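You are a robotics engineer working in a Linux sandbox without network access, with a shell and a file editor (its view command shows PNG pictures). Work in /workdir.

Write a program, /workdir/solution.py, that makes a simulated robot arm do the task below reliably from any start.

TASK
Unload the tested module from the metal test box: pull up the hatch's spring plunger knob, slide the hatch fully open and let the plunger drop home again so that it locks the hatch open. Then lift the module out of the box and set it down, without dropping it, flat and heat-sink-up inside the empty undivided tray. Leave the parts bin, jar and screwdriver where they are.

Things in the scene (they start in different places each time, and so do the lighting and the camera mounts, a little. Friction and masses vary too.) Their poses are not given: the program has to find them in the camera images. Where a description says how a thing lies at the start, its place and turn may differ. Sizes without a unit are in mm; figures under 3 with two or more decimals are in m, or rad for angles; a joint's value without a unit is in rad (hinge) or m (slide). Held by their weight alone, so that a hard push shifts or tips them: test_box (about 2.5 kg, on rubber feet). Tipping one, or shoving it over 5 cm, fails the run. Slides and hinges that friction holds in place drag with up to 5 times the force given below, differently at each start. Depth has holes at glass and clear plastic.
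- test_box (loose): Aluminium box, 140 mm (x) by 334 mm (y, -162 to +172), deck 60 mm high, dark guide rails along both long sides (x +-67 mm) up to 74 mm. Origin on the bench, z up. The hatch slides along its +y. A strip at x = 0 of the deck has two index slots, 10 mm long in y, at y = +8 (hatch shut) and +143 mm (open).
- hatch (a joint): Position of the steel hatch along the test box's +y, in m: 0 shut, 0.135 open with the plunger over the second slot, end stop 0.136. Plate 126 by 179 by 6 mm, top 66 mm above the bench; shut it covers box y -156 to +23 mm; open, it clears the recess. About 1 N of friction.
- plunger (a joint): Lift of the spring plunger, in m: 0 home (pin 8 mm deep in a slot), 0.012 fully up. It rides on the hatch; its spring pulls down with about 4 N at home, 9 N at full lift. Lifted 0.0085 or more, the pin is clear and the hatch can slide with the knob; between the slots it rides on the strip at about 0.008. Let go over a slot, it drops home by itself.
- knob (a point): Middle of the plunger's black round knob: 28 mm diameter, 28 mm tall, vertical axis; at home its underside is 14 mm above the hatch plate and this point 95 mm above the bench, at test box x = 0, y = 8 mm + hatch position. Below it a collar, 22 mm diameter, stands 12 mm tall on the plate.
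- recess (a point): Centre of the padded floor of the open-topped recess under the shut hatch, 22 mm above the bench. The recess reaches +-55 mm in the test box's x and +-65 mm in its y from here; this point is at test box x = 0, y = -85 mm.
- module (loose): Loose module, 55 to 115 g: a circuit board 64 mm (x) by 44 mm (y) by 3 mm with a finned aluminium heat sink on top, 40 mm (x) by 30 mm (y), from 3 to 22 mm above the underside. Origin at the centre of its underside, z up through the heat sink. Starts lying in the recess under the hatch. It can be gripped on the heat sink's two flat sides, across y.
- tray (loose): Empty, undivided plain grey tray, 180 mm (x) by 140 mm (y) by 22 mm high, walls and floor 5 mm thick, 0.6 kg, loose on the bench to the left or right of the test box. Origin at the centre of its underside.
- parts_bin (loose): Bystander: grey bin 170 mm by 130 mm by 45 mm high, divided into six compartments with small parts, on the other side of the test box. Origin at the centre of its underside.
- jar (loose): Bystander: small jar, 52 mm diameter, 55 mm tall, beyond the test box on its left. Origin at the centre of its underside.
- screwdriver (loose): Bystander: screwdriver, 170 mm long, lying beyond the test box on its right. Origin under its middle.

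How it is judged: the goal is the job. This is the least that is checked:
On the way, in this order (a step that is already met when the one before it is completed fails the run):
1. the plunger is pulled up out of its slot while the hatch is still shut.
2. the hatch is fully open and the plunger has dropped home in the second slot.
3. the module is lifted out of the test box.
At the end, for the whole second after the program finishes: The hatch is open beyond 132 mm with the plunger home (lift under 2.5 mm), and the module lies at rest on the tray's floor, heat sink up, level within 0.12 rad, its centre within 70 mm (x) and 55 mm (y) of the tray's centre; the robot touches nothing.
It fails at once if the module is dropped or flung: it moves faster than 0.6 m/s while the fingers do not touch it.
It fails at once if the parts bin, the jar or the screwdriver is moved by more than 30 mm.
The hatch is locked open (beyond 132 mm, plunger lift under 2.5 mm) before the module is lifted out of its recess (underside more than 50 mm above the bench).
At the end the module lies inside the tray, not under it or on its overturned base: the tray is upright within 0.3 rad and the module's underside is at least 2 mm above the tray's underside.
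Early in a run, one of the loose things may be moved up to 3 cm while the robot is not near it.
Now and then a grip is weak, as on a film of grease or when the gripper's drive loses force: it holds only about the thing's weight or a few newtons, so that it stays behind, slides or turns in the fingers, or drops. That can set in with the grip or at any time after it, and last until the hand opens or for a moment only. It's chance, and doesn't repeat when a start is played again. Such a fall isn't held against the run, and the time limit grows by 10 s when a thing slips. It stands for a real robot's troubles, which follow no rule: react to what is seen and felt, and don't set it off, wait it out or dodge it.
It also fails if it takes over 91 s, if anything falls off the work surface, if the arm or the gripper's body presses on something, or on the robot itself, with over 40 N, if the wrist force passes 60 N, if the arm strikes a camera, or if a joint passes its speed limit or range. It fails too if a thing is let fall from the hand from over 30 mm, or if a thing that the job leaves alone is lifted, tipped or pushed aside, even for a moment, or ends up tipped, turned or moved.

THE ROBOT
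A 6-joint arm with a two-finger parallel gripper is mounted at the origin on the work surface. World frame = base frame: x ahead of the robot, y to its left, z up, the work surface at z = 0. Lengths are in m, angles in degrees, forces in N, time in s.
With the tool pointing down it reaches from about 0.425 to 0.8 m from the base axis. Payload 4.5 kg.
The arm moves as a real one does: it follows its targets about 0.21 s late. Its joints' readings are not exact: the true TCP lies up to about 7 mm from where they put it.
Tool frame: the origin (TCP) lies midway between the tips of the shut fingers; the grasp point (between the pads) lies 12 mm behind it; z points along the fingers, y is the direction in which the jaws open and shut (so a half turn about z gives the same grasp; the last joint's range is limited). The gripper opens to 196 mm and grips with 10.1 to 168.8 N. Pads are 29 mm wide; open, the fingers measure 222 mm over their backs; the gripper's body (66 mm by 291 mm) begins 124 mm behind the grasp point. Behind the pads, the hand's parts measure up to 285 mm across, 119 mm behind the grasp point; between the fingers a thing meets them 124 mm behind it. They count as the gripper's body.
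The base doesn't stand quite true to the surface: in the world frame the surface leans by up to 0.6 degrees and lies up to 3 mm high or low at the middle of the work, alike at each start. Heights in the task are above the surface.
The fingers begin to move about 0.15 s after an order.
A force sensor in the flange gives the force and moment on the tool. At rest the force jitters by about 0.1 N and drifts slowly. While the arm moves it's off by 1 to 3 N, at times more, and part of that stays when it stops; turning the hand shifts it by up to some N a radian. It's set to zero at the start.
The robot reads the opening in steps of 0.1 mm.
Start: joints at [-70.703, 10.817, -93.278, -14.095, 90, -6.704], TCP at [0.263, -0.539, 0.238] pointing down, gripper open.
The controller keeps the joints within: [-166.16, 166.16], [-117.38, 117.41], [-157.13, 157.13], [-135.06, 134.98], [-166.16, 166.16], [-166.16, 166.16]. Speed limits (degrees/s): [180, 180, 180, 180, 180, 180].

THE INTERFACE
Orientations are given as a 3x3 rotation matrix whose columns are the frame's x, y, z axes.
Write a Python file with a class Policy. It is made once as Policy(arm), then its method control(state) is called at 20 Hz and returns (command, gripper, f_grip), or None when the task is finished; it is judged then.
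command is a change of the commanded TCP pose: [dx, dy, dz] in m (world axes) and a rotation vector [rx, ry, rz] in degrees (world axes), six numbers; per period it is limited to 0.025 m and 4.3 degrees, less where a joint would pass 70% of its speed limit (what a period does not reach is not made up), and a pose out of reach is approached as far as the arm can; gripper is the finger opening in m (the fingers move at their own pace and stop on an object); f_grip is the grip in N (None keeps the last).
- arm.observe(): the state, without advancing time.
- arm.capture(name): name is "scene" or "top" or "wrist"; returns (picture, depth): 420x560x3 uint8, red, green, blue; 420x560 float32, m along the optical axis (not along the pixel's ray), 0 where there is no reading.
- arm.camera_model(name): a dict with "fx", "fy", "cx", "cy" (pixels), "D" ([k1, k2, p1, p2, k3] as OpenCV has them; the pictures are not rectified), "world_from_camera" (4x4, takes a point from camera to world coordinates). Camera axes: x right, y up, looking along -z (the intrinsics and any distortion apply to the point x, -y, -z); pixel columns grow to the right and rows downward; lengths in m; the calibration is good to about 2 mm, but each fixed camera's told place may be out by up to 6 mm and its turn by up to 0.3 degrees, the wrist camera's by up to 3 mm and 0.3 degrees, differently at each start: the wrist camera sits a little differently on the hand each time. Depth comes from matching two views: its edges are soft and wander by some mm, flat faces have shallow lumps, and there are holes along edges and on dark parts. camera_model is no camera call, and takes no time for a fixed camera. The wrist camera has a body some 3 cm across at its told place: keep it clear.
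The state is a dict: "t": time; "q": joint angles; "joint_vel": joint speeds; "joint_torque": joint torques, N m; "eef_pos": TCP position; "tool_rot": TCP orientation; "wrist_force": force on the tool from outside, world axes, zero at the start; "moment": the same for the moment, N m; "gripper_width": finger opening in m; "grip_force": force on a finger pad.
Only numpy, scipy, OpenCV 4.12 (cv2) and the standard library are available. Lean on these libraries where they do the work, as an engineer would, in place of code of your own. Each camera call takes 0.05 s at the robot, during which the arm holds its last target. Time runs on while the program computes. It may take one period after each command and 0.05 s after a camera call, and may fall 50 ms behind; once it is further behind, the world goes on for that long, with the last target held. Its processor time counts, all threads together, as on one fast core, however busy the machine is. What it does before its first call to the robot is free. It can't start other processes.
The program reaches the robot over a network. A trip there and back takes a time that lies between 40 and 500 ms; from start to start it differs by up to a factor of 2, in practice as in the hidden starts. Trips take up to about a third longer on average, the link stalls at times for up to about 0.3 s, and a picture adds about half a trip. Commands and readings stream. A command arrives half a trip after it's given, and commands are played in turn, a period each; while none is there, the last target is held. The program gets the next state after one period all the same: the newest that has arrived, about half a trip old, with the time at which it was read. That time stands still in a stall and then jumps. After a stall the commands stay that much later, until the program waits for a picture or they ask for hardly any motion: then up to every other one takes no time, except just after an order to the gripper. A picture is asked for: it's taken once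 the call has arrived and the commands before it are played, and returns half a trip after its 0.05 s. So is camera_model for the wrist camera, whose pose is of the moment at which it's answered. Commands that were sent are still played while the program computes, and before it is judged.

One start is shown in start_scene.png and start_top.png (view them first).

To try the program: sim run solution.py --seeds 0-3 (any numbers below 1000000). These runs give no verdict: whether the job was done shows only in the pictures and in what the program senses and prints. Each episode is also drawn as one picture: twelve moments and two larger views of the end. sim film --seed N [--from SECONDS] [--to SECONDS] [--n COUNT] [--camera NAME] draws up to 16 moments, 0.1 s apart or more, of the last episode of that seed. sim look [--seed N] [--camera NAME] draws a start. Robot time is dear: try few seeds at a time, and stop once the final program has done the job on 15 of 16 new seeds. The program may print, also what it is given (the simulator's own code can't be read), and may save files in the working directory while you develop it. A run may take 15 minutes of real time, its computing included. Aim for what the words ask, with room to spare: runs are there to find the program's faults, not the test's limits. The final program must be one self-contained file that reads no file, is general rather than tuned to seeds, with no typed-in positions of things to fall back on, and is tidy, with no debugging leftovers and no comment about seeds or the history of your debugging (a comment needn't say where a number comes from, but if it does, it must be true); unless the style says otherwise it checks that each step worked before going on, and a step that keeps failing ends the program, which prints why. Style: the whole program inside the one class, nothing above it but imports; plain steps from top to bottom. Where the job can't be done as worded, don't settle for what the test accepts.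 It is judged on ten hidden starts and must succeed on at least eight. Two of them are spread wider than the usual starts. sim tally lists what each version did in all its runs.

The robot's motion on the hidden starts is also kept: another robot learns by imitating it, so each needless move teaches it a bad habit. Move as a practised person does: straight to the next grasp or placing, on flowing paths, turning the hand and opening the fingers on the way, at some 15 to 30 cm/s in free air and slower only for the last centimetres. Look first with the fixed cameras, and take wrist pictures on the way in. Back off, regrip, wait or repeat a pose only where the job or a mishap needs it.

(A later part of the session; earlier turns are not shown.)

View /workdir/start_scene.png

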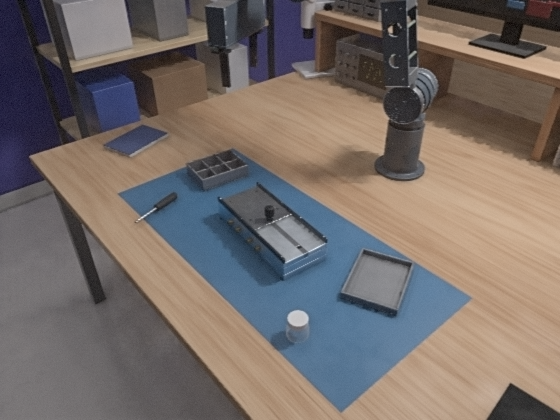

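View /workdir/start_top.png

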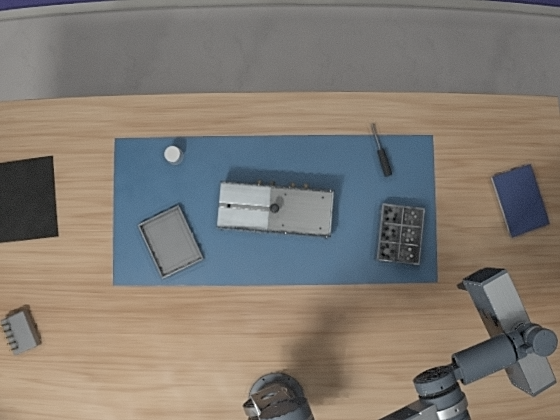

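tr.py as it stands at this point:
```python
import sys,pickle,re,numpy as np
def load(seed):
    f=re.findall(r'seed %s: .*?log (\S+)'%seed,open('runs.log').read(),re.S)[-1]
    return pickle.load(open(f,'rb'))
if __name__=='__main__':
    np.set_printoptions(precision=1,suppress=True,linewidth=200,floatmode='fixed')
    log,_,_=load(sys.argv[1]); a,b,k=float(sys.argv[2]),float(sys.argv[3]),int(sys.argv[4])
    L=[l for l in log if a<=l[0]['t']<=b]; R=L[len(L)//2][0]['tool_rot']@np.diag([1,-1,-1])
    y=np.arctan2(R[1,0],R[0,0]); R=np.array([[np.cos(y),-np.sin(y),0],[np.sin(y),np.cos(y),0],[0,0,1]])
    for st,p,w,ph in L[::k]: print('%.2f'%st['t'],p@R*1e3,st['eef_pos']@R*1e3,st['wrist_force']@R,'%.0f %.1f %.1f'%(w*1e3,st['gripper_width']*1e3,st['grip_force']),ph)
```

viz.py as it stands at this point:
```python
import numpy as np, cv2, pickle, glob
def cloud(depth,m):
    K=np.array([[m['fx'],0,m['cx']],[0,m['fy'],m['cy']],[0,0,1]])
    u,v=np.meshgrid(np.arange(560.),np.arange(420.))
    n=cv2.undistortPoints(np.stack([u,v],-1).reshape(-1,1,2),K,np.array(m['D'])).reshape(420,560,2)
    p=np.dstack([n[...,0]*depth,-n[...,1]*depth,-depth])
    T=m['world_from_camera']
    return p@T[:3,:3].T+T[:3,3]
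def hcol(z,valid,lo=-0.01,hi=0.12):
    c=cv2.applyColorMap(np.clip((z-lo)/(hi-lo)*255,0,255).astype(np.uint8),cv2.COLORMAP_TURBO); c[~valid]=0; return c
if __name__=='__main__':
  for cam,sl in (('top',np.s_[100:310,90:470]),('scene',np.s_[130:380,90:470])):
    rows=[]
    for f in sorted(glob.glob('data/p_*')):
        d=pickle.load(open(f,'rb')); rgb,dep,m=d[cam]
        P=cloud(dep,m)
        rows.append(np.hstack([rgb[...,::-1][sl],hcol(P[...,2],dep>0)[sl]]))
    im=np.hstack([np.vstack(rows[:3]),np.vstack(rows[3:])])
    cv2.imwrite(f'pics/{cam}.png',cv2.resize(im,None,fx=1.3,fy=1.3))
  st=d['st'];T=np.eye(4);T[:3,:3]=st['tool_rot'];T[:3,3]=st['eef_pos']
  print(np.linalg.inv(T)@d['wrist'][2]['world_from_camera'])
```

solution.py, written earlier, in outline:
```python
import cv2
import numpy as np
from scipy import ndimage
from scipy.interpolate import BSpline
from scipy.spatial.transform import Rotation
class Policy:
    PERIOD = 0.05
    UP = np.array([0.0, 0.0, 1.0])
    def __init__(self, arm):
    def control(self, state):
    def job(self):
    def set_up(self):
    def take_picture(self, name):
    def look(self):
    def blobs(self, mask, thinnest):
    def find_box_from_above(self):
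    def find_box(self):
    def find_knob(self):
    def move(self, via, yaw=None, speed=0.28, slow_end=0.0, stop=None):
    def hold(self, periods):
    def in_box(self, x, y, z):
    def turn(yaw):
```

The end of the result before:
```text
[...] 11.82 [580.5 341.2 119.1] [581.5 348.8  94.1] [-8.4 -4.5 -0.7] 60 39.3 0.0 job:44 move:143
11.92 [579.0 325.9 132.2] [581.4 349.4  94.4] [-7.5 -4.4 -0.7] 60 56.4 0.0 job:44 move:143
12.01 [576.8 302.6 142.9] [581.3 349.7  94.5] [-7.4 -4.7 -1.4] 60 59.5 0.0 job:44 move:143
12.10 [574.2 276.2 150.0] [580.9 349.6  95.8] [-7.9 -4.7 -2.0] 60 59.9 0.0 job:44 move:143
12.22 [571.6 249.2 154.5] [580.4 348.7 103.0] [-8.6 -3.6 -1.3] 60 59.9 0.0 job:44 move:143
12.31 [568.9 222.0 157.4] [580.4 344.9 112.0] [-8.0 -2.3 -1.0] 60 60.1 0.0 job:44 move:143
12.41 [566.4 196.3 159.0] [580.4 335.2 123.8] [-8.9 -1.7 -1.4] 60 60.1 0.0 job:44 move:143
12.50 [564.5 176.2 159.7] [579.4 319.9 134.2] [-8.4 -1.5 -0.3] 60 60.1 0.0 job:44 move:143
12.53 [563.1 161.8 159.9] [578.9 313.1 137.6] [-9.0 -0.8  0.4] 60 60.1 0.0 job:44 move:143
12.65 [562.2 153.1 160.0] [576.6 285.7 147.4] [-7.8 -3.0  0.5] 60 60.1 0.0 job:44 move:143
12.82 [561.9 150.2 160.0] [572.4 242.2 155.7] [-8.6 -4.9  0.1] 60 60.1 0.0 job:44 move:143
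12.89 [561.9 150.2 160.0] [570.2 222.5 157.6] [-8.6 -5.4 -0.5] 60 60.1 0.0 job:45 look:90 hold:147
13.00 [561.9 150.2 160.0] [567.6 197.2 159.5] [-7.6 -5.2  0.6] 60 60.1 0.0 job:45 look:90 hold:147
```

```bash
cd /workdir; python3 tr.py 1 6.2 12 4 | cut -c1-100; echo; python3 tr.py 2 5.5 11.3 4| cut -c1-100
cat > v4.py <<'E'
from viz import *; from tr import load; import sys
rows=[]
for s in sys.argv[2:]:
    log,pics,mod=load(s)
    def TP(o): T=np.eye(4);T[:3,:3]=o['tool_rot'];T[:3,3]=o['eef_pos'];return T
    m,o0=mod['wrist']; n,rgb,dep,o=pics[int(sys.argv[1])]
    m=dict(m,world_from_camera=TP(o)@np.linalg.inv(TP(o0))@m['world_from_camera'])
    P=cloud(dep,m); rows.append(np.hstack([rgb[60:280,:,::-1],hcol(P[...,2],dep>0,0,.12)[60:280]]))
cv2.imwrite('pics/w.png',cv2.resize(np.vstack(rows),None,fx=1.7,fy=1.7,interpolation=cv2.INTER_CUBIC))
E
python3 v4.py 2 0 1 2
```

View /workdir/pics/w.png

```text
6.21 [ 665.8 -144.8   80.1] [ 666.2 -144.5   80.3] [4.3 9.3 0.5] 0 60.1 0.0 job:35 hold:147
6.42 [ 665.8 -144.8   80.1] [ 666.1 -144.5   80.1] [4.3 9.6 0.5] 0 60.1 0.0 job:35 hold:147
6.61 [ 665.8 -144.8   80.1] [ 666.1 -144.5   80.0] [4.4 9.4 0.3] 0 41.2 0.0 job:35 hold:147
6.81 [ 665.8 -144.8   80.1] [ 666.1 -144.6   80.1] [4.3 9.8 1.5] 0 27.3 30.0 job:35 hold:147
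7.02 [ 665.8 -144.8   80.8] [ 666.1 -144.6   80.0] [4.3 9.7 1.6] 0 27.3 30.0 job:36 move:143
7.22 [ 665.8 -144.8   86.3] [ 666.1 -144.6   80.1] [4.2 9.6 1.6] 0 27.3 30.0 job:36 move:143
7.40 [ 665.8 -144.8   91.1] [ 666.1 -144.6   80.0] [4.3 9.7 1.5] 0 27.3 30.0 job:36 move:143
7.58 [ 665.8 -144.8   91.1] [ 665.8 -144.5   80.3] [12.7  6.7 -4.9] 0 27.3 30.0 job:37 hold:147
7.81 [ 665.8 -144.8   91.1] [ 665.7 -144.5   85.3] [13.9  6.4 -6.0] 0 27.3 30.0 job:37 hold:147
8.00 [ 665.8 -144.8   91.1] [ 665.6 -144.5   88.2] [13.5  5.8 -7.1] 0 27.3 30.0 job:37 hold:147
8.22 [ 665.8 -142.0   91.1] [ 665.4 -144.4   88.7] [13.2  5.9 -7.3] 0 27.3 30.0 job:38 move:143
8.43 [ 665.8 -123.9   91.1] [ 665.3 -144.4   88.8] [13.3  6.1 -7.5] 0 27.3 30.0 job:38 move:143
8.62 [ 665.8 -104.5   91.1] [ 665.4 -144.4   88.9] [12.3  5.3 -7.8] 0 27.3 30.0 job:38 move:143
8.80 [665.8 -85.0  91.1] [ 665.4 -137.2   89.1] [12.3  4.7 -7.7] 0 27.3 30.0 job:38 move:143
8.99 [665.8 -65.6  91.1] [ 665.4 -121.0   89.1] [12.2  5.2 -8.1] 0 27.3 30.0 job:38 move:143
9.23 [665.8 -46.1  91.1] [665.4 -97.9  89.1] [12.6  5.4 -7.6] 0 27.3 30.0 job:38 move:143
9.43 [665.8 -26.6  91.1] [665.5 -79.3  89.1] [11.7  5.1 -8.1] 0 27.3 30.0 job:38 move:143
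9.62 [665.7 -14.0  91.1] [665.5 -60.7  89.1] [11.7  5.7 -6.9] 0 27.3 30.0 job:38 move:143
9.82 [665.7  -8.8  91.1] [665.5 -40.9  89.2] [11.7  5.4 -7.1] 0 27.3 30.0 job:39 hold:147
10.01 [665.7  -8.8  91.1] [665.4 -26.0  89.1] [11.4  5.9 -7.0] 0 27.3 30.0 job:39 hold:147
10.20 [665.7  -8.8  91.1] [665.3 -15.8  89.1] [12.0  6.0 -7.0] 0 27.3 30.0 job:39 hold:147
10.42 [665.7  -8.8  91.1] [665.3 -10.7  89.1] [11.0  6.0 -7.1] 0 27.3 30.0 job:39 hold:147
10.60 [665.7  -8.3  91.1] [665.3 -10.0  89.0] [11.5  6.1 -7.1] 0 27.3 30.0 job:40 move:143
10.82 [665.7  -7.8  91.1] [665.2  -9.8  89.0] [11.4  6.0 -7.1] 0 27.3 30.0 job:41 hold:147
11.02 [665.7  -7.8  91.1] [665.3  -9.8  89.0] [11.5  5.9 -7.1] 0 27.3 30.0 job:41 hold:147
11.22 [665.7  -7.8  91.1] [665.2  -9.6  88.9] [10.9  4.2 -7.0] 60 27.3 30.0 job:43 hold:147
11.40 [665.7  -7.8  91.1] [665.1  -9.6  88.9] [10.9  3.7 -7.1] 60 27.3 30.0 job:43 hold:147
11.60 [665.7  -8.3  97.4] [665.1  -9.6  88.9] [10.9  3.7 -7.2] 60 27.3 30.0 job:44 move:143
11.82 [663.8 -21.6 121.5] [665.5  -8.2  89.9] [ 4.9  8.3 -0.4] 60 53.8 0.0 job:44 move:143

5.50 [460.2  38.0  81.4] [460.7  38.4  81.8] [-1.0  1.7  0.8] 0 60.1 0.0 job:35 hold:147
5.74 [460.2  38.0  81.4] [460.6  38.4  81.7] [-0.8  1.9  1.0] 0 51.0 0.0 job:35 hold:147
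5.94 [460.2  38.0  81.4] [460.7  38.2  81.7] [-1.7  2.3  2.3] 0 27.3 30.0 job:35 hold:147
6.12 [460.2  38.0  81.4] [460.7  38.2  81.7] [-1.4  2.2  2.3] 0 27.3 30.0 job:35 hold:147
6.33 [460.2  38.0  83.4] [460.7  38.2  81.7] [-1.4  2.0  2.2] 0 27.3 30.0 job:36 move:143
6.50 [460.2  38.0  89.0] [460.7  38.2  81.7] [-1.6  2.0  2.1] 0 27.3 30.0 job:36 move:143
6.73 [460.2  38.0  92.4] [460.5  38.2  81.7] [2.5 2.0 0.1] 0 27.3 30.0 job:37 hold:147
6.92 [460.2  38.0  92.4] [460.3  38.2  84.8] [ 7.1  1.3 -5.6] 0 27.3 30.0 job:37 hold:147
7.12 [460.2  38.0  92.4] [460.4  38.2  89.3] [ 8.0  1.2 -7.3] 0 27.3 30.0 job:37 hold:147
7.34 [460.2  38.0  92.4] [460.1  38.2  91.1] [ 6.0  1.4 -8.4] 0 27.3 30.0 job:37 hold:147
7.54 [460.2  44.4  92.4] [460.0  38.2  91.3] [ 6.7  1.5 -8.5] 0 27.3 30.0 job:38 move:143
7.70 [460.2  63.7  92.4] [460.0  38.2  91.4] [ 6.7  1.7 -8.5] 0 27.3 30.0 job:38 move:143
7.92 [460.1  83.2  92.4] [460.0  39.2  91.5] [ 6.8 -2.2 -8.6] 0 27.3 30.0 job:38 move:143
8.13 [460.1 102.6  92.4] [460.1  52.8  91.9] [ 5.2 -1.7 -8.0] 0 27.3 30.0 job:38 move:143
8.32 [460.0 122.1  92.4] [460.1  70.3  91.9] [ 5.5 -1.5 -8.6] 0 27.3 30.0 job:38 move:143
8.54 [460.0 141.6  92.4] [460.0  91.1  91.8] [ 5.4 -1.5 -8.8] 0 27.3 30.0 job:38 move:143
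8.74 [460.0 160.7  92.4] [460.0 110.4  91.8] [ 6.0 -1.4 -8.9] 0 27.3 30.0 job:38 move:143
8.94 [460.0 171.2  92.4] [459.9 129.8  91.7] [ 4.5 -1.2 -8.9] 0 27.3 30.0 job:38 move:143
9.09 [459.9 174.0  92.4] [459.9 144.3  91.7] [ 4.3 -1.6 -7.7] 0 27.3 30.0 job:39 hold:147
9.31 [459.9 174.0  92.4] [459.9 160.9  91.7] [ 4.6 -1.0 -8.0] 0 27.3 30.0 job:39 hold:147
9.54 [459.9 174.0  92.4] [459.8 170.6  91.7] [ 4.5 -1.7 -8.2] 0 27.3 30.0 job:39 hold:147
9.72 [459.9 174.0  92.4] [459.8 172.3  91.7] [ 4.8 -1.0 -7.5] 0 27.3 30.0 job:39 hold:147
9.93 [459.9 175.0  92.4] [459.8 172.6  91.7] [ 4.5 -1.0 -7.8] 0 27.3 30.0 job:40 move:143
10.11 [459.9 175.0  92.4] [459.8 172.6  91.7] [ 4.5 -1.0 -7.9] 0 27.3 30.0 job:41 hold:147
10.34 [459.9 175.0  92.4] [459.9 173.0  91.7] [ 4.6 -0.9 -7.8] 0 27.3 30.0 job:41 hold:147
10.49 [459.9 175.0  92.4] [459.9 173.5  91.7] [ 4.5 -1.8 -8.3] 60 27.3 30.0 job:43 hold:147
10.74 [459.9 175.0  92.4] [459.9 173.5  91.7] [ 4.5 -1.8 -8.2] 60 27.3 30.0 job:43 hold:147
10.94 [459.8 173.2 103.9] [459.9 174.1  91.9] [-0.1  1.0 -0.3] 60 34.8 0.0 job:44 move:143
11.07 [458.1 150.7 129.9] [460.2 174.8  92.2] [0.3 1.0 0.0] 60 56.9 0.0 job:44 move:143
```

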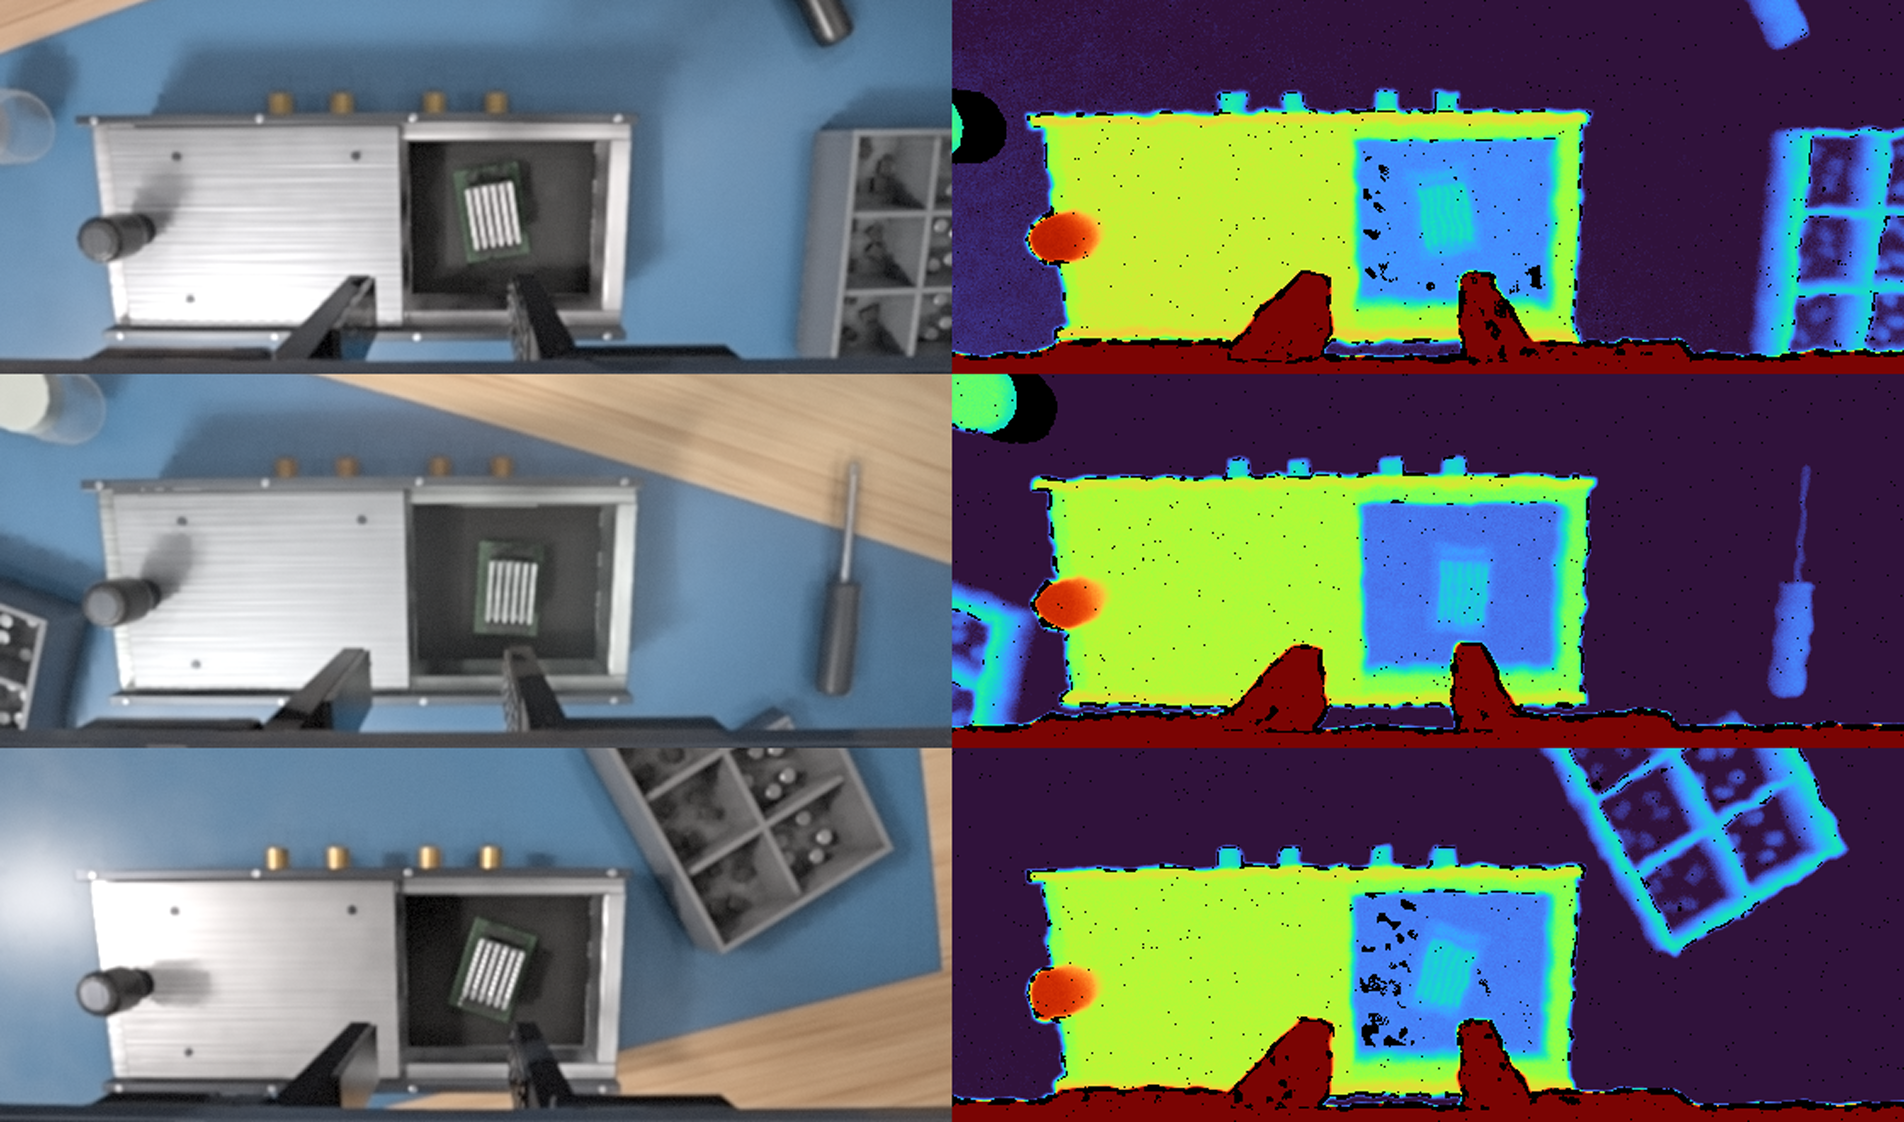

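```bash
cd /workdir; cat > solution.py <<'E'
import cv2
import numpy as np
from scipy import ndimage
from scipy.interpolate import BSpline
from scipy.optimize import least_squares
from scipy.spatial.transform import Rotation


class Policy:
    """Lock the test box's hatch open, then move the module from the box to the tray.

    Lengths are in m, angles in rad, forces in N. A "height" is above the bench, a "z" is in
    the world frame. Each step is a generator that yields one arm command per period.
    """

    # The things
    BOX_SIZE = (0.140, 0.334)
    BOX_MIDDLE_Y = 0.005
    RAIL_X = 0.067
    RAIL_HEIGHT = 0.074
    KNOB_Y = 0.008
    KNOB_HEIGHT = 0.109
    KNOB_WIDTH = 0.028
    HATCH_OPEN = 0.135
    LIFT_ON_STRIP = 0.008
    SINK_WIDTH = 0.030
    MODULE_HEIGHT = 0.022
    TRAY_SIZE = (0.180, 0.140)
    TRAY_HEIGHT = 0.022
    TRAY_WALL = 0.005

    # The way they are handled
    OPENING = 0.052
    KNOB_GRIP = 30.0
    KNOB_BITE = 0.024       # fingertips below the knob's top
    PULL = 0.013            # the arm gives about 2 mm of this to the spring
    OVERTRAVEL = 0.004      # takes up the arm's give and seats the hatch on its end stop
    MODULE_GRIP = 20.0
    MODULE_BITE = 0.014     # fingertips below the heat sink's top
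    VIEW_HEIGHT = 0.160
    VIEW_SETBACK = 0.030    # keeps the fingers from hiding what the wrist camera looks at
    TRIES = 4

    # Motion
    PERIOD = 0.05
    FAST = 0.28
    SLOW = 0.05
    ACCELERATION = 0.6
    UP = np.array([0.0, 0.0, 1.0])

    def __init__(self, arm):
        self.arm = arm
        self.steps = self.job()

    def control(self, state):
        self.state = state
        try:
            command = next(self.steps)
        except StopIteration:
            print("Done: the hatch is locked open and the module lies in the tray.")
            return None
        except RuntimeError as reason:
            print(f"Stopped: {reason}.")
            return None
        return command, self.opening, self.grip

    # ---------------------------------------------------------------- the job

    def job(self):
        # 1. Find the box and the tray with the top camera.
        self.set_up()
        self.take_picture("top")
        self.box, self.box_yaw = self.find_box_from_above()
        self.tray, self.tray_yaw = self.find_tray_from_above()

        # 2. Go over the knob and measure it and the box from close by.
        self.opening = self.OPENING
        view = self.view_point(self.in_box(self.KNOB_Y), self.box_yaw)
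        yield from self.move([self.round_the_base(view), view], self.box_yaw)
        yield from self.look(calibrate=True)
        knob, hatch, lift = self.find_hatch(shut=True)

        # 3. Pull the plunger, slide the hatch open, let go, and see that it has locked.
        for _ in range(self.TRIES):
            yield from self.pull_plunger(knob, lift)
            yield from self.slide_hatch(hatch)
            yield from self.let_go()
            yield from self.rise_and_look(self.in_box(-0.055), self.box_yaw)
            knob, hatch, lift = self.find_hatch()
            if hatch > self.HATCH_OPEN - 0.006 and lift == 0:
                break
        else:
            raise RuntimeError("the hatch does not lock open")

        # 4. Carry the module to the tray, and see that it lies flat inside.
        module, module_yaw = yield from self.locate_module()
        for _ in range(self.TRIES):
            last_held = yield from self.transfer(module, module_yaw)
            yield from self.let_go()
            yield from self.rise_and_look(last_held, self.yaw)
            module, module_yaw = yield from self.locate_module()
            if self.lies_in_tray(module):
                return
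        raise RuntimeError("the module keeps ending up outside the tray")

    def pull_plunger(self, knob, lift):
        """Grip the knob and pull it up; the spring's force shows that it came along."""
        grasp = knob - self.KNOB_BITE * self.UP
        way_in = self.way_down(grasp, knob[2] + 0.02)
        for _ in range(self.TRIES):
            yield from self.move(way_in, self.box_yaw, slow_end=0.015, limit=self.unless_pressing())
            if not (yield from self.close_on(self.KNOB_WIDTH, self.KNOB_GRIP)):
                raise RuntimeError("the knob is not between the fingers")
            clear_z = self.state["eef_pos"][2] + 0.010 - lift
            yield from self.move([self.pos + (self.PULL - lift) * self.UP], speed=0.04)
            yield from self.wait_for(lambda: self.state["eef_pos"][2] > clear_z and self.felt()[2] < -6.5)
            if self.felt()[2] < -6.5:
                return
            print("The knob slipped; gripping it again.")
            yield from self.let_go()
            way_in = [grasp]
        raise RuntimeError("the plunger does not come up")

    def slide_hatch(self, hatch):
        """Slide to the end stop, gently until the hatch is felt to run free; give up if it jams."""
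        along = self.turn(self.box_yaw)[:, 1]
        start = self.state["eef_pos"]

        def limit():
            if -self.felt() @ along > 15:
                return 0.0
            return 0.15 if (self.state["eef_pos"] - start) @ along > 0.004 else 0.025

        end = self.pos + (self.HATCH_OPEN + self.OVERTRAVEL - hatch) * along
        end[2] += self.bench_z(end) - self.bench_z(self.pos)
        if (yield from self.move([end], slow_end=0.01, limit=limit)):
            yield from self.hold(5)
        else:
            print("The hatch jammed; letting go of it.")

    def transfer(self, module, module_yaw):
        """Pick the module up and set it on the tray's floor; return where the hand last had it."""
        grasp = module + (self.MODULE_HEIGHT - self.MODULE_BITE) * self.UP
        way_in = self.way_down(grasp, grasp[2] + 0.05)
        reached = yield from self.move(way_in, module_yaw, slow_end=0.02, limit=self.unless_pressing())
        if not (reached and (yield from self.close_on(self.SINK_WIDTH, self.MODULE_GRIP))):
            print("The grasp missed the heat sink.")
            return module

        self.last_held = module
        if (yield from self.move(self.way_to_tray(), limit=self.while_holding)):
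            yield from self.look()
        hang = self.find_module_in_hand() if self.while_holding() else None
        if hang is None:
            print("The module slipped out of the fingers.")
            return self.last_held

        self.tray, self.tray_yaw = self.find_tray()
        place = self.tray + (self.TRAY_WALL + hang - 0.001) * self.UP
        yield from self.move(self.way_down(place, place[2] + 0.04), slow_end=0.02, limit=self.unless_pressing())
        for _ in range(self.TRIES):
            if (yield from self.wait_for(lambda: self.felt()[2] > 2.5 or not self.while_holding())):
                break
            yield from self.move([self.pos - 0.0015 * self.UP])
        return place

    def locate_module(self):
        """Find the module in the last picture or, if the hand may hide it, from further back."""
        found = self.find_module()
        if found is None:
            yield from self.move([self.pos + self.turn(self.yaw) @ [-0.06, 0, 0.04]])
            yield from self.look()
            found = self.find_module()
        if found is None:
            raise RuntimeError("the module is not to be seen lying heat sink up")
        return found

    def lies_in_tray(self, module):
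        x, y, z = (module - self.tray) @ self.turn(self.tray_yaw)
        return abs(x) < 0.06 and abs(y) < 0.045 and abs(z - self.TRAY_WALL) < 0.004

    # ---------------------------------------------------------------- the hand

    def close_on(self, width, grip):
        """Shut the fingers; return whether they hold something of that width."""
        yield from self.hold(3)
        self.opening, self.grip = 0.0, grip
        for _ in range(40):
            before = self.state
            yield from self.hold(1)
            gap = self.state["gripper_width"]
            if gap > self.OPENING - 0.008:
                self.force_zero = self.state["wrist_force"]
            elif self.state["t"] > before["t"] and abs(gap - before["gripper_width"]) < 0.0003:
                break
        return abs(gap - width) < 0.004

    def let_go(self):
        self.opening = self.OPENING
        yield from self.hold(4)

    def felt(self):
        return self.state["wrist_force"] - self.force_zero

    def unless_pressing(self):
        """Zero the force, and return a speed limit that ends a descent which lands on something."""
        self.force_zero = self.state["wrist_force"]
        return lambda: 0.0 if self.felt()[2] > 10 else self.FAST

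    def while_holding(self):
        """Speed limit that ends a move once the module is gone; notes where it was last held."""
        if self.state["gripper_width"] < self.SINK_WIDTH - 0.005:
            return 0.0
        self.last_held = self.state["eef_pos"]
        return self.FAST

    # ---------------------------------------------------------------- the arm

    def move(self, via, yaw=None, speed=FAST, slow_end=0.0, limit=lambda: np.inf):
        """Follow a spline that rounds the via points and ends at the last, turning on the way.

        limit() caps the speed as the move goes on, and ends it with 0. Returns whether it arrived.
        """
        controls = np.array([self.pos, *via])
        degree = min(2, len(via))
        knots = np.r_[[0] * degree, np.linspace(0, 1, len(controls) - degree + 1), [1] * degree]
        path = BSpline(knots, controls, degree)(np.linspace(0, 1, 300))
        lengths = np.r_[0, np.cumsum(np.linalg.norm(np.diff(path, axis=0), axis=1))]
        first_yaw = self.yaw
        swing = 0.0 if yaw is None else self.hand_yaw(yaw) - first_yaw
        turning_length = 0.7 * lengths[-1]
        turning_speed = 0.8 * turning_length / max(abs(swing), 1e-6)

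        done = pace = 0.0
        while done < lengths[-1]:
            left = lengths[-1] - done
            wanted = min(speed, limit(), turning_speed if done < turning_length else np.inf,
                         np.sqrt(self.ACCELERATION * left),
                         np.sqrt(self.SLOW ** 2 + 2 * self.ACCELERATION * max(left - slow_end, 0)))
            gain = self.ACCELERATION * self.PERIOD
            pace = np.clip(wanted, pace - 3 * gain, pace + gain)
            if pace <= 0:
                return False
            done = min(done + pace * self.PERIOD, lengths[-1])
            pos = np.array([np.interp(done, lengths, axis) for axis in path.T])
            share = min(done / turning_length, 1.0)
            angle = first_yaw + swing * share ** 2 * (3 - 2 * share)
            command = np.r_[pos - self.pos, 0, 0, np.degrees(angle - self.yaw)]
            self.pos, self.yaw = pos, angle
            yield command
        return True

    def hold(self, periods):
        for _ in range(periods):
            yield np.zeros(6)

    def wait_for(self, condition):
        """Hold until the condition is met or the arm is seen at rest at its target."""
        resting = 0
        for _ in range(40):
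            if condition() or resting == 3:
                break
            before = self.state
            yield from self.hold(1)
            if self.state["t"] > before["t"]:
                now = self.state["eef_pos"]
                still = np.linalg.norm(now - before["eef_pos"]) < 0.0001 and np.linalg.norm(now - self.pos) < 0.001
                resting = resting + 1 if still else 0
        return condition()

    def rise_and_look(self, spot, yaw):
        view = self.view_point(spot, yaw)
        above = np.r_[self.pos[:2], view[2]]
        yield from self.move([above, self.toward(above, view, 0.1), view], yaw)
        yield from self.look()

    def view_point(self, spot, yaw):
        above = np.r_[spot[:2], self.bench_z(spot) + self.VIEW_HEIGHT]
        return above - self.VIEW_SETBACK * self.turn(self.hand_yaw(yaw))[:, 0]

    def round_the_base(self, goal):
        """A via point that keeps the way to the goal from cutting in toward the base."""
        middle = (self.pos + goal) / 2
        middle[:2] *= max(1.0, 0.5 / np.linalg.norm(middle[:2]))
        return middle

    def way_down(self, goal, clear_z):
        """Via points that come over the goal above clear_z and go straight down from there."""
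        return [np.r_[goal[:2], (3 * self.pos[2] + clear_z) / 4], np.r_[goal[:2], clear_z], goal]

    def way_to_tray(self):
        """Via points up and over the rails, and over the knob if it is in the way."""
        view = self.view_point(self.tray, self.yaw)
        knob = self.in_box(self.KNOB_Y + self.HATCH_OPEN)
        gap = np.linalg.norm((np.linspace(self.pos, view, 50) - knob)[:, :2], axis=1).min()
        view[2] = self.box[2] + (self.KNOB_HEIGHT if gap < 0.075 else self.RAIL_HEIGHT) + 0.035
        above = np.r_[self.pos[:2], view[2]]
        return [above, self.toward(above, view, 0.08), view]

    # ---------------------------------------------------------------- the cameras

    def set_up(self):
        self.cameras = {name: self.arm.camera_model(name) for name in ("top", "wrist")}
        pixels = np.dstack(np.meshgrid(np.arange(560.0), np.arange(420.0)))
        for camera in self.cameras.values():
            camera["K"] = np.array([[camera["fx"], 0, camera["cx"]], [0, camera["fy"], camera["cy"]], [0, 0, 1]])
            flat = cv2.undistortPoints(pixels.reshape(-1, 1, 2), camera["K"], np.asarray(camera["D"]))
            camera["rays"] = np.dstack([flat.reshape(pixels.shape), np.ones(pixels.shape[:2])]) * [1, -1, -1]
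        self.mount = np.linalg.inv(self.tool_pose()) @ self.cameras["wrist"]["world_from_camera"]
        self.pos = self.state["eef_pos"].copy()
        self.yaw = np.arctan2(self.state["tool_rot"][1, 0], self.state["tool_rot"][0, 0])
        self.opening, self.grip = self.state["gripper_width"], None

    def look(self, calibrate=False):
        """Let the arm catch up with its target, and take a wrist picture."""
        yield from self.hold(5)
        self.take_picture("wrist", calibrate)
        self.pos = self.state["eef_pos"].copy()

    def take_picture(self, name, calibrate=False):
        """Keep the picture, each pixel's world point and height, and the bench's plane."""
        self.picture, depth = self.arm.capture(name)
        self.state = self.arm.observe()
        local = self.cameras[name]["rays"] * np.where(depth > 0, depth, np.nan)[..., None]
        if calibrate:
            self.centre_camera_on_fingers(local[depth > 0])
        pose = self.tool_pose() @ self.mount if name == "wrist" else self.cameras[name]["world_from_camera"]
        self.points = local @ pose[:3, :3].T + pose[:3, 3]

        low = self.points[::4, ::4].reshape(-1, 3)
        low = low[(abs(low[:, 2]) < 0.03) & (np.hypot(low[:, 0], low[:, 1]) < 1.0)]
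        basis = np.c_[low[:, :2], np.ones(len(low))]
        self.bench = np.array([0, 0, np.median(low[:, 2])])
        for band in (0.012, 0.006, 0.004, 0.003, 0.002, 0.002):
            near = abs(basis @ self.bench - low[:, 2]) < band
            self.bench = np.linalg.lstsq(basis[near], low[near, 2], rcond=None)[0]
        self.heights = self.points[..., 2] - self.bench_z(self.points)

    def centre_camera_on_fingers(self, local):
        """Shift the wrist camera's told place so that the pads appear evenly about the TCP."""
        x, y, z = (local @ self.mount[:3, :3].T + self.mount[:3, 3]).T
        pads = y[(abs(x) < 0.03) & (abs(y) < 0.05) & (z > -0.03) & (z < 0.005)]
        left, right = pads[pads < 0], pads[pads > 0]
        if min(len(left), len(right)) > 50:
            self.mount[1, 3] -= np.clip((np.percentile(left, 95) + np.percentile(right, 5)) / 2, -0.004, 0.004)

    def blobs(self, mask, thinnest):
        """Yield the mask's solid patches: pixels, centre, (width, length), direction of the length."""
        solid = cv2.morphologyEx(mask.astype(np.uint8), cv2.MORPH_CLOSE, np.ones((5, 5)))
        disc = cv2.getStructuringElement(cv2.MORPH_ELLIPSE, (thinnest, thinnest))
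        count, labels = cv2.connectedComponents(cv2.morphologyEx(solid, cv2.MORPH_OPEN, disc))
        for label in range(1, count):
            blob = (labels == label) & mask
            if blob.sum() > 50:
                centre, size, angle = cv2.minAreaRect(self.points[blob][:, :2].astype(np.float32))
                yield blob, np.array(centre), np.sort(size), np.radians(angle + 90 * (size[0] < size[1]))

    def find_box_from_above(self):
        for _, centre, size, direction in self.blobs((self.heights > 0.048) & (self.heights < 0.125), 21):
            if np.allclose(size, self.BOX_SIZE, atol=0.04):
                yaw = self.hand_yaw(direction - np.pi / 2)
                return np.r_[centre, self.bench_z(centre)] - self.BOX_MIDDLE_Y * self.turn(yaw)[:, 1], yaw
        raise RuntimeError("the top camera does not see the test box")

    def find_tray_from_above(self):
        """Search plan views of the arm's reach for a tray-sized outline that is low, grey and plain inside."""
        camera = self.cameras["top"]
        to_camera = np.diag([1, -1, -1]) @ np.linalg.inv(camera["world_from_camera"])[:3]
        colour = cv2.cvtColor(self.picture.astype(np.float32) / 255, cv2.COLOR_RGB2Lab)
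        layers = np.dstack([colour, np.nan_to_num(self.heights, nan=0.03)]).astype(np.float32)
        cell, cells = 0.005, 360
        half_x, half_y = (int(side / 2 / cell + 0.1) for side in self.TRAY_SIZE)
        inside = (2 * half_x - 9, 2 * half_y - 9)
        best_score, best = 0.0, None
        for yaw in np.radians(np.arange(0, 180, 5)):
            plan = self.turn(yaw) @ np.array([[cell, 0, -cell * cells / 2], [0, cell, -cell * cells / 2], [0, 0, 1]])
            to_world = np.vstack([plan[:2], self.bench @ plan + [0, 0, self.TRAY_HEIGHT], plan[2]])
            maps = cv2.initUndistortRectifyMap(camera["K"], np.asarray(camera["D"]), None,
                                               np.linalg.inv(to_camera @ to_world), (cells, cells), cv2.CV_16SC2)
            light, a, b, height = cv2.split(cv2.remap(layers, *maps, cv2.INTER_LINEAR, borderMode=cv2.BORDER_REPLICATE))
            edge_x = sum(abs(cv2.Sobel(layer, -1, 1, 0, scale=0.25)) for layer in (light, a, b))
            edge_y = sum(abs(cv2.Sobel(layer, -1, 0, 1, scale=0.25)) for layer in (light, a, b))
            ends, sides = cv2.blur(edge_x, (1, 2 * half_y - 1)), cv2.blur(edge_y, (2 * half_x - 1, 1))
            outline = np.minimum(np.minimum(np.roll(ends, half_x, 1), np.roll(ends, -half_x, 1)),
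                                 np.minimum(np.roll(sides, half_y, 0), np.roll(sides, -half_y, 0)))
            score = outline - cv2.blur((edge_x + edge_y + cv2.magnitude(a, b)) / 2, inside)
            score[abs(cv2.blur(height, inside) - self.TRAY_WALL) > 0.01] = 0
            _, peak, _, (column, row) = cv2.minMaxLoc(score)
            if peak > best_score:
                best_score, best = peak, (to_world[:3] @ [column, row, 1], yaw)
        self.dbg = best_score
        if best is None:
            raise RuntimeError("the top camera does not see the tray")
        return best

    def find_hatch(self, shut=False):
        """Measure the box anew; return the knob's top, the hatch's position and the plunger's lift."""
        knob = self.find_knob()
        self.box, self.box_yaw, rail_height = self.find_box(knob, shut)
        if shut:
            return knob, 0.0, 0.0
        hatch = (knob - self.box) @ self.turn(self.box_yaw)[:, 1] - self.KNOB_Y
        lift = knob[2] - self.bench_z(knob) - rail_height - (self.KNOB_HEIGHT - self.RAIL_HEIGHT)
        self.dbg = lift
        return knob, hatch, self.LIFT_ON_STRIP if lift > self.LIFT_ON_STRIP / 2 else 0.0

    def find_knob(self):
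        for blob, _, size, _ in self.blobs(abs(self.heights - self.KNOB_HEIGHT) < 0.016, 11):
            if np.allclose(size, self.KNOB_WIDTH, atol=0.01):
                top = self.points[blob & (self.heights > np.percentile(self.heights[blob], 85) - 0.003)]
                return np.r_[top[:, :2].mean(axis=0), np.median(top[:, 2])]
        raise RuntimeError("the wrist camera does not see the knob")

    def find_box(self, knob, shut):
        """The box's origin, yaw and rail height, from the rail beyond the knob."""
        x, y, _ = np.moveaxis((self.points - knob) @ self.turn(self.yaw), -1, 0)
        edge = (x > 0.03) & (x < 0.11) & (self.heights > 0.05) & (self.heights < 0.085)
        if edge.sum() < 1000:
            raise RuntimeError("the wrist camera does not see the box's rail")
        rail = edge & (self.heights > np.percentile(self.heights[edge], 97) - 0.004)
        line = self.points[rail][:, :2].astype(np.float32)
        dx, dy, *on_line = cv2.fitLine(line, cv2.DIST_L1, 0, 1e-5, 1e-4).ravel().astype(float)
        yaw = self.hand_yaw(np.arctan2(dy, dx) - np.pi / 2)
        axes = self.turn(yaw)[:2, :2]
        across, along = ((line - on_line) @ axes).T
        middle = on_line + axes @ [-self.RAIL_X, np.percentile(along[abs(across) < 0.006], [0.5, 99.5]).mean()]

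        # The shut hatch stands above the deck, on the box's -y half.
        if shut:
            left, right = (np.median(self.heights[(abs(x) < 0.05) & (abs(y - side) < 0.02)]) for side in (0.09, -0.09))
            yaw += np.pi * (left > right)
        else:
            yaw += np.pi * (np.cos(yaw - self.box_yaw) < 0)
        origin = np.r_[middle, self.bench_z(middle)] - self.BOX_MIDDLE_Y * self.turn(yaw)[:, 1]
        return origin, yaw, np.median(self.heights[rail])

    def find_module(self):
        """The module's origin and yaw, or None: a finned block that stands on a green board."""
        nearest = ndimage.distance_transform_edt(np.isnan(self.heights), return_distances=False, return_indices=True)
        relief = cv2.medianBlur(self.heights[tuple(nearest)].astype(np.float32), 5)
        ground = cv2.morphologyEx(relief, cv2.MORPH_OPEN, np.ones((65, 65)))
        red, green, blue = cv2.split(cv2.blur(self.picture, (3, 3)).astype(np.float32))
        board = green > 1.08 * np.maximum(red, blue) + 2
        grey = cv2.cvtColor(self.picture, cv2.COLOR_RGB2GRAY)
        for blob, centre, size, _ in self.blobs(abs(self.heights - ground - 0.021) < 0.011, 15):
            distance = np.linalg.norm(self.points[..., :2] - centre, axis=-1)
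            self.dbg = size, (board & (distance < 0.045)).sum()
            if not np.allclose(size, (0.032, 0.048), atol=0.016) or (board & (distance < 0.045)).sum() < 100:
                continue
            level, _ = cv2.threshold(grey[blob], 0, 255, cv2.THRESH_OTSU)
            fins = blob & (grey > level)
            centre = np.array(cv2.minAreaRect(self.points[fins][:, :2].astype(np.float32))[0])

            # The picture's main gradient runs across the fins, along the module's y.
            core = ndimage.binary_erosion(ndimage.binary_fill_holes(blob), iterations=3) & (distance < 0.016)
            slopes = np.c_[cv2.Scharr(grey, cv2.CV_64F, 1, 0)[core], cv2.Scharr(grey, cv2.CV_64F, 0, 1)[core]]
            rows, columns = np.nonzero(fins)
            to_pixels = np.linalg.lstsq(np.c_[self.points[fins][:, :2], np.ones(len(rows))],
                                        np.c_[columns, rows], rcond=None)[0][:2]
            across = to_pixels @ np.linalg.eigh(slopes.T @ slopes)[1][:, 1]

            floor = np.percentile(self.heights[(distance > 0.04) & (distance < 0.05)], 30)
            top = np.percentile(self.heights[fins], 80)
            self.dbg += floor, top
            return np.r_[centre, self.bench_z(centre) + floor], np.arctan2(across[1], across[0]) - np.pi / 2
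        return None

    def find_module_in_hand(self):
        """How far the module's underside hangs below the TCP, or None if the hand is empty."""
        x, y, z = np.moveaxis((self.points - self.state["eef_pos"]) @ self.state["tool_rot"], -1, 0)
        fins = z[(abs(x) < 0.012) & (abs(y) < 0.01) & (abs(z) < 0.025)]
        if len(fins) < 100:
            return None
        print("inhand", np.percentile(fins, [10, 20, 50]))
        return self.MODULE_HEIGHT - self.MODULE_BITE

    def find_tray(self):
        """Fit the tray's outline to the rim in the wrist picture, near where the tray was last seen."""
        near = np.linalg.norm(self.points[..., :2] - self.tray[:2], axis=-1) < 0.16
        tall = cv2.dilate((self.heights > 0.035).astype(np.uint8), np.ones((15, 15))) > 0
        rim = self.points[near & ~tall & (abs(self.heights - self.TRAY_HEIGHT) < 0.007)][:, :2]
        if len(rim) < 200:
            raise RuntimeError("the wrist camera does not see the tray")
        rim = rim[::len(rim) // 200]
        half = (np.array(self.TRAY_SIZE) - self.TRAY_WALL) / 2

        def misfit(pose):
            cos, sin = np.cos(pose[2]), np.sin(pose[2])
            return (abs((rim - pose[:2]) @ [[cos, -sin], [sin, cos]]) - half).max(axis=1)

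        shifts = np.linspace(-0.048, 0.048, 13)
        guesses = [np.r_[self.tray[:2] + (dx, dy), self.tray_yaw + turn]
                   for dx in shifts for dy in shifts for turn in (-0.15, 0, 0.15)]
        guess = min(guesses, key=lambda pose: np.minimum(abs(misfit(pose)), 0.012).sum())
        fit = least_squares(misfit, guess, loss="cauchy", f_scale=0.003)
        self.dbg = np.mean(abs(fit.fun) < 0.005)
        if np.mean(abs(fit.fun) < 0.005) < 0.4:
            raise RuntimeError("what lies below the hand is not the tray")
        return np.r_[fit.x[:2], self.bench_z(fit.x)], fit.x[2]

    # ---------------------------------------------------------------- geometry

    def bench_z(self, point):
        return point[..., :2] @ self.bench[:2] + self.bench[2]

    def in_box(self, y):
        """The point on the bench under the box's centre line, at the box's y."""
        return self.box + y * self.turn(self.box_yaw)[:, 1]

    def tool_pose(self):
        return np.vstack([np.c_[self.state["tool_rot"], self.state["eef_pos"]], [0, 0, 0, 1]])

    @staticmethod
    def toward(start, goal, distance):
        """The point that far along the way, but no further than half way."""
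        return start + (goal - start) * distance / max(np.linalg.norm(goal - start), 2 * distance)

    @staticmethod
    def hand_yaw(yaw):
        """Of the two yaws that give the same grasp, the one with the wrist camera in front."""
        return (yaw + np.pi / 2) % np.pi - np.pi / 2

    @staticmethod
    def turn(yaw):
        return Rotation.from_euler("z", yaw).as_matrix()
E
sed -i "s/np.r_\[s.box,np.degrees(s.box_yaw)\] if 'box' in _n else ''/s.__dict__.pop('dbg','')/" wrap.txt
cat > off.py <<'E'
import numpy as np,pickle,glob,time,cv2
from solution import Policy
from tr import load
np.set_printoptions(precision=4,suppress=True,linewidth=200,legacy='1.25')
class A:
    def camera_model(s,n): return dict(s.m[n])
    def capture(s,n): return s.p[1],s.p[2]
    def observe(s): return s.p[3]
def mk(m,st):
    a=A(); a.m=m; P=Policy(a); P.state=st; P.set_up(); return a,P
def tops():
    for f in sorted(glob.glob('data/*.pkl')):
        d=pickle.load(open(f,'rb'))
        if '/p_' in f: yield {'top':d['top'][2],'wrist':d['wrist'][2]},('top',*d['top'][:2],d['st'])
        elif '/q_' in f: p=d[1]; yield {'top':p[0][3],'wrist':p[2][3]},('top',p[0][1],p[0][2],p[0][4])
        else: yield {k:v[0] for k,v in d[2].items()},d[1][0]
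if __name__=='__main__':
    ims=[];seen=set()
    for m,p in tops():
        k=m['top']['world_from_camera'].tobytes()
        if k in seen: continue
        seen.add(k)
        a,P=mk(m,p[3]); a.p=p; P.take_picture('top'); t=time.process_time()
        b=P.find_box_from_above(); tr=P.find_tray_from_above(); print(b,tr,getattr(P,'dbg',0),time.process_time()-t)
        im=p[1][...,::-1].copy(); c=P.cameras['top']; T=np.diag([1,-1,-1])@np.linalg.inv(c['world_from_camera'])[:3]
        W=np.array([[x*.09,y*.07,0] for x,y in((1,1),(1,-1),(-1,-1),(-1,1))])@P.turn(tr[1]).T+tr[0]
        uv=cv2.projectPoints(np.c_[W,np.ones(4)]@T.T,np.zeros(3),np.zeros(3),c['K'],c['D'])[0]
        cv2.polylines(im,[uv.round().astype(np.int32)],True,(0,0,255)); ims.append(im[90:340])
    ims+= [ims[0]*0]*(-len(ims)%3)
    cv2.imwrite('pics/w.png',np.vstack([np.hstack(ims[i:i+3]) for i in range(0,len(ims),3)]))
    for s in '012':
        log,pics,mod=load(s); a,P=mk({k:v[0] for k,v in mod.items()},log[0][0])
        for i in (1,2):
            a.p=pics[i]; P.take_picture('wrist',i==1); R=P.state['tool_rot']; P.yaw=np.arctan2(R[1,0],R[0,0]); P.dbg=0
            print(P.find_hatch(i==1),P.box,P.box_yaw,P.dbg)
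        r=P.find_module(); print('  module',r,P.dbg, r and np.degrees(P.hand_yaw(r[1]-P.box_yaw)))
E
python3 off.py
```

View /workdir/pics/w.png

```text
(array([ 0.4601, -0.0843,  0.0049]), -0.24583227232552485) (array([0.548 , 0.4349, 0.0311]), 0.7853981633974483) 23.87967300415039 0.36712216899999994
(array([0.6207, 0.0302, 0.0056]), -0.28474811322847127) (array([0.439 , 0.3747, 0.0304]), 0.08726646259971647) 24.416791915893555 0.40445694499999996
(array([ 0.5922, -0.0518, -0.0022]), 0.07633496862851152) (array([0.5255, 0.4545, 0.0222]), 1.3089969389957472) 21.108367919921875 0.37104962399999986
(array([0.676 , 0.0401, 0.0013]), 0.25840199319653534) (array([ 0.5268, -0.2864,  0.0205]), 0.7853981633974483) 10.963424682617188 0.4251527909999999
(array([ 0.6669,  0.0246, -0.0002]), -0.2555722513802716) (array([ 0.4455, -0.297 ,  0.0196]), 2.356194490192345) 14.195631980895996 0.429886486
(array([ 0.5379,  0.0081, -0.0004]), -0.25868189142710274) (array([ 0.6244, -0.3164,  0.0189]), 1.7453292519943295) 13.230033874511719 0.41956941699999994
(array([ 0.5586,  0.0067, -0.0054]), -0.0639349077636957) (array([0.4524, 0.4511, 0.0192]), 0.08726646259971647) 15.44957447052002 0.43044635300000067
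(array([0.5847, 0.0234, 0.0033]), -0.14337673676465035) (array([ 0.3987, -0.4194,  0.0214]), 0.8726646259971648) 16.804119110107422 0.3896188010000001
(array([0.5438, 0.049 , 0.0063]), 0.15257772530427882) (array([0.3925, 0.2901, 0.0299]), 0.5235987755982988) 16.198287963867188 0.4417656000000001
(array([0.6177, 0.0368, 0.1083]), 0.0, 0.0) [0.6134 0.0298 0.0007] -0.2915496356912617 0
(array([0.6544, 0.162 , 0.1095]), 0.13261764338585066, 0.0) [0.6123 0.0278 0.0009] -0.2871249349925895 0.0004043578682055987
  module (array([ 0.5936, -0.0476,  0.3226]), -0.14024925967385116) (array([0.0344, 0.0415]), 350, 0.32227662847416105, 0.03770491134477093) 8.4153563088975
(array([0.6803, 0.0361, 0.1045]), 0.0, 0.0) [ 0.6804  0.0281 -0.0041] 0.2665936540767415 0
(array([0.6419, 0.1641, 0.1058]), 0.13383527637187867, 0.0) [ 0.6789  0.0271 -0.0038] 0.2714154292784352 0.00024042886196963542
  module (array([ 0.6982, -0.0585,  0.3204]), 0.20743051993330086) (array([0.0325, 0.0449]), 223, 0.32512319235468623, 0.039045951869367115) -3.666065258003378
(array([ 0.4551, -0.0778,  0.1057]), 0.0, 0.0) [ 0.4513 -0.0838 -0.0025] -0.2517323130394551 0
(array([0.4863, 0.0507, 0.1062]), 0.13358556796480406, 0.0) [ 0.4502 -0.0863 -0.0025] -0.24940747970300925 0.0006703890993274286
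  module (array([ 0.4312, -0.1653,  0.325 ]), -0.5526516230789011) (array([0.0338, 0.0444]), 268, 0.32788020572664617, 0.0391272650145916) -17.374609577498624
```

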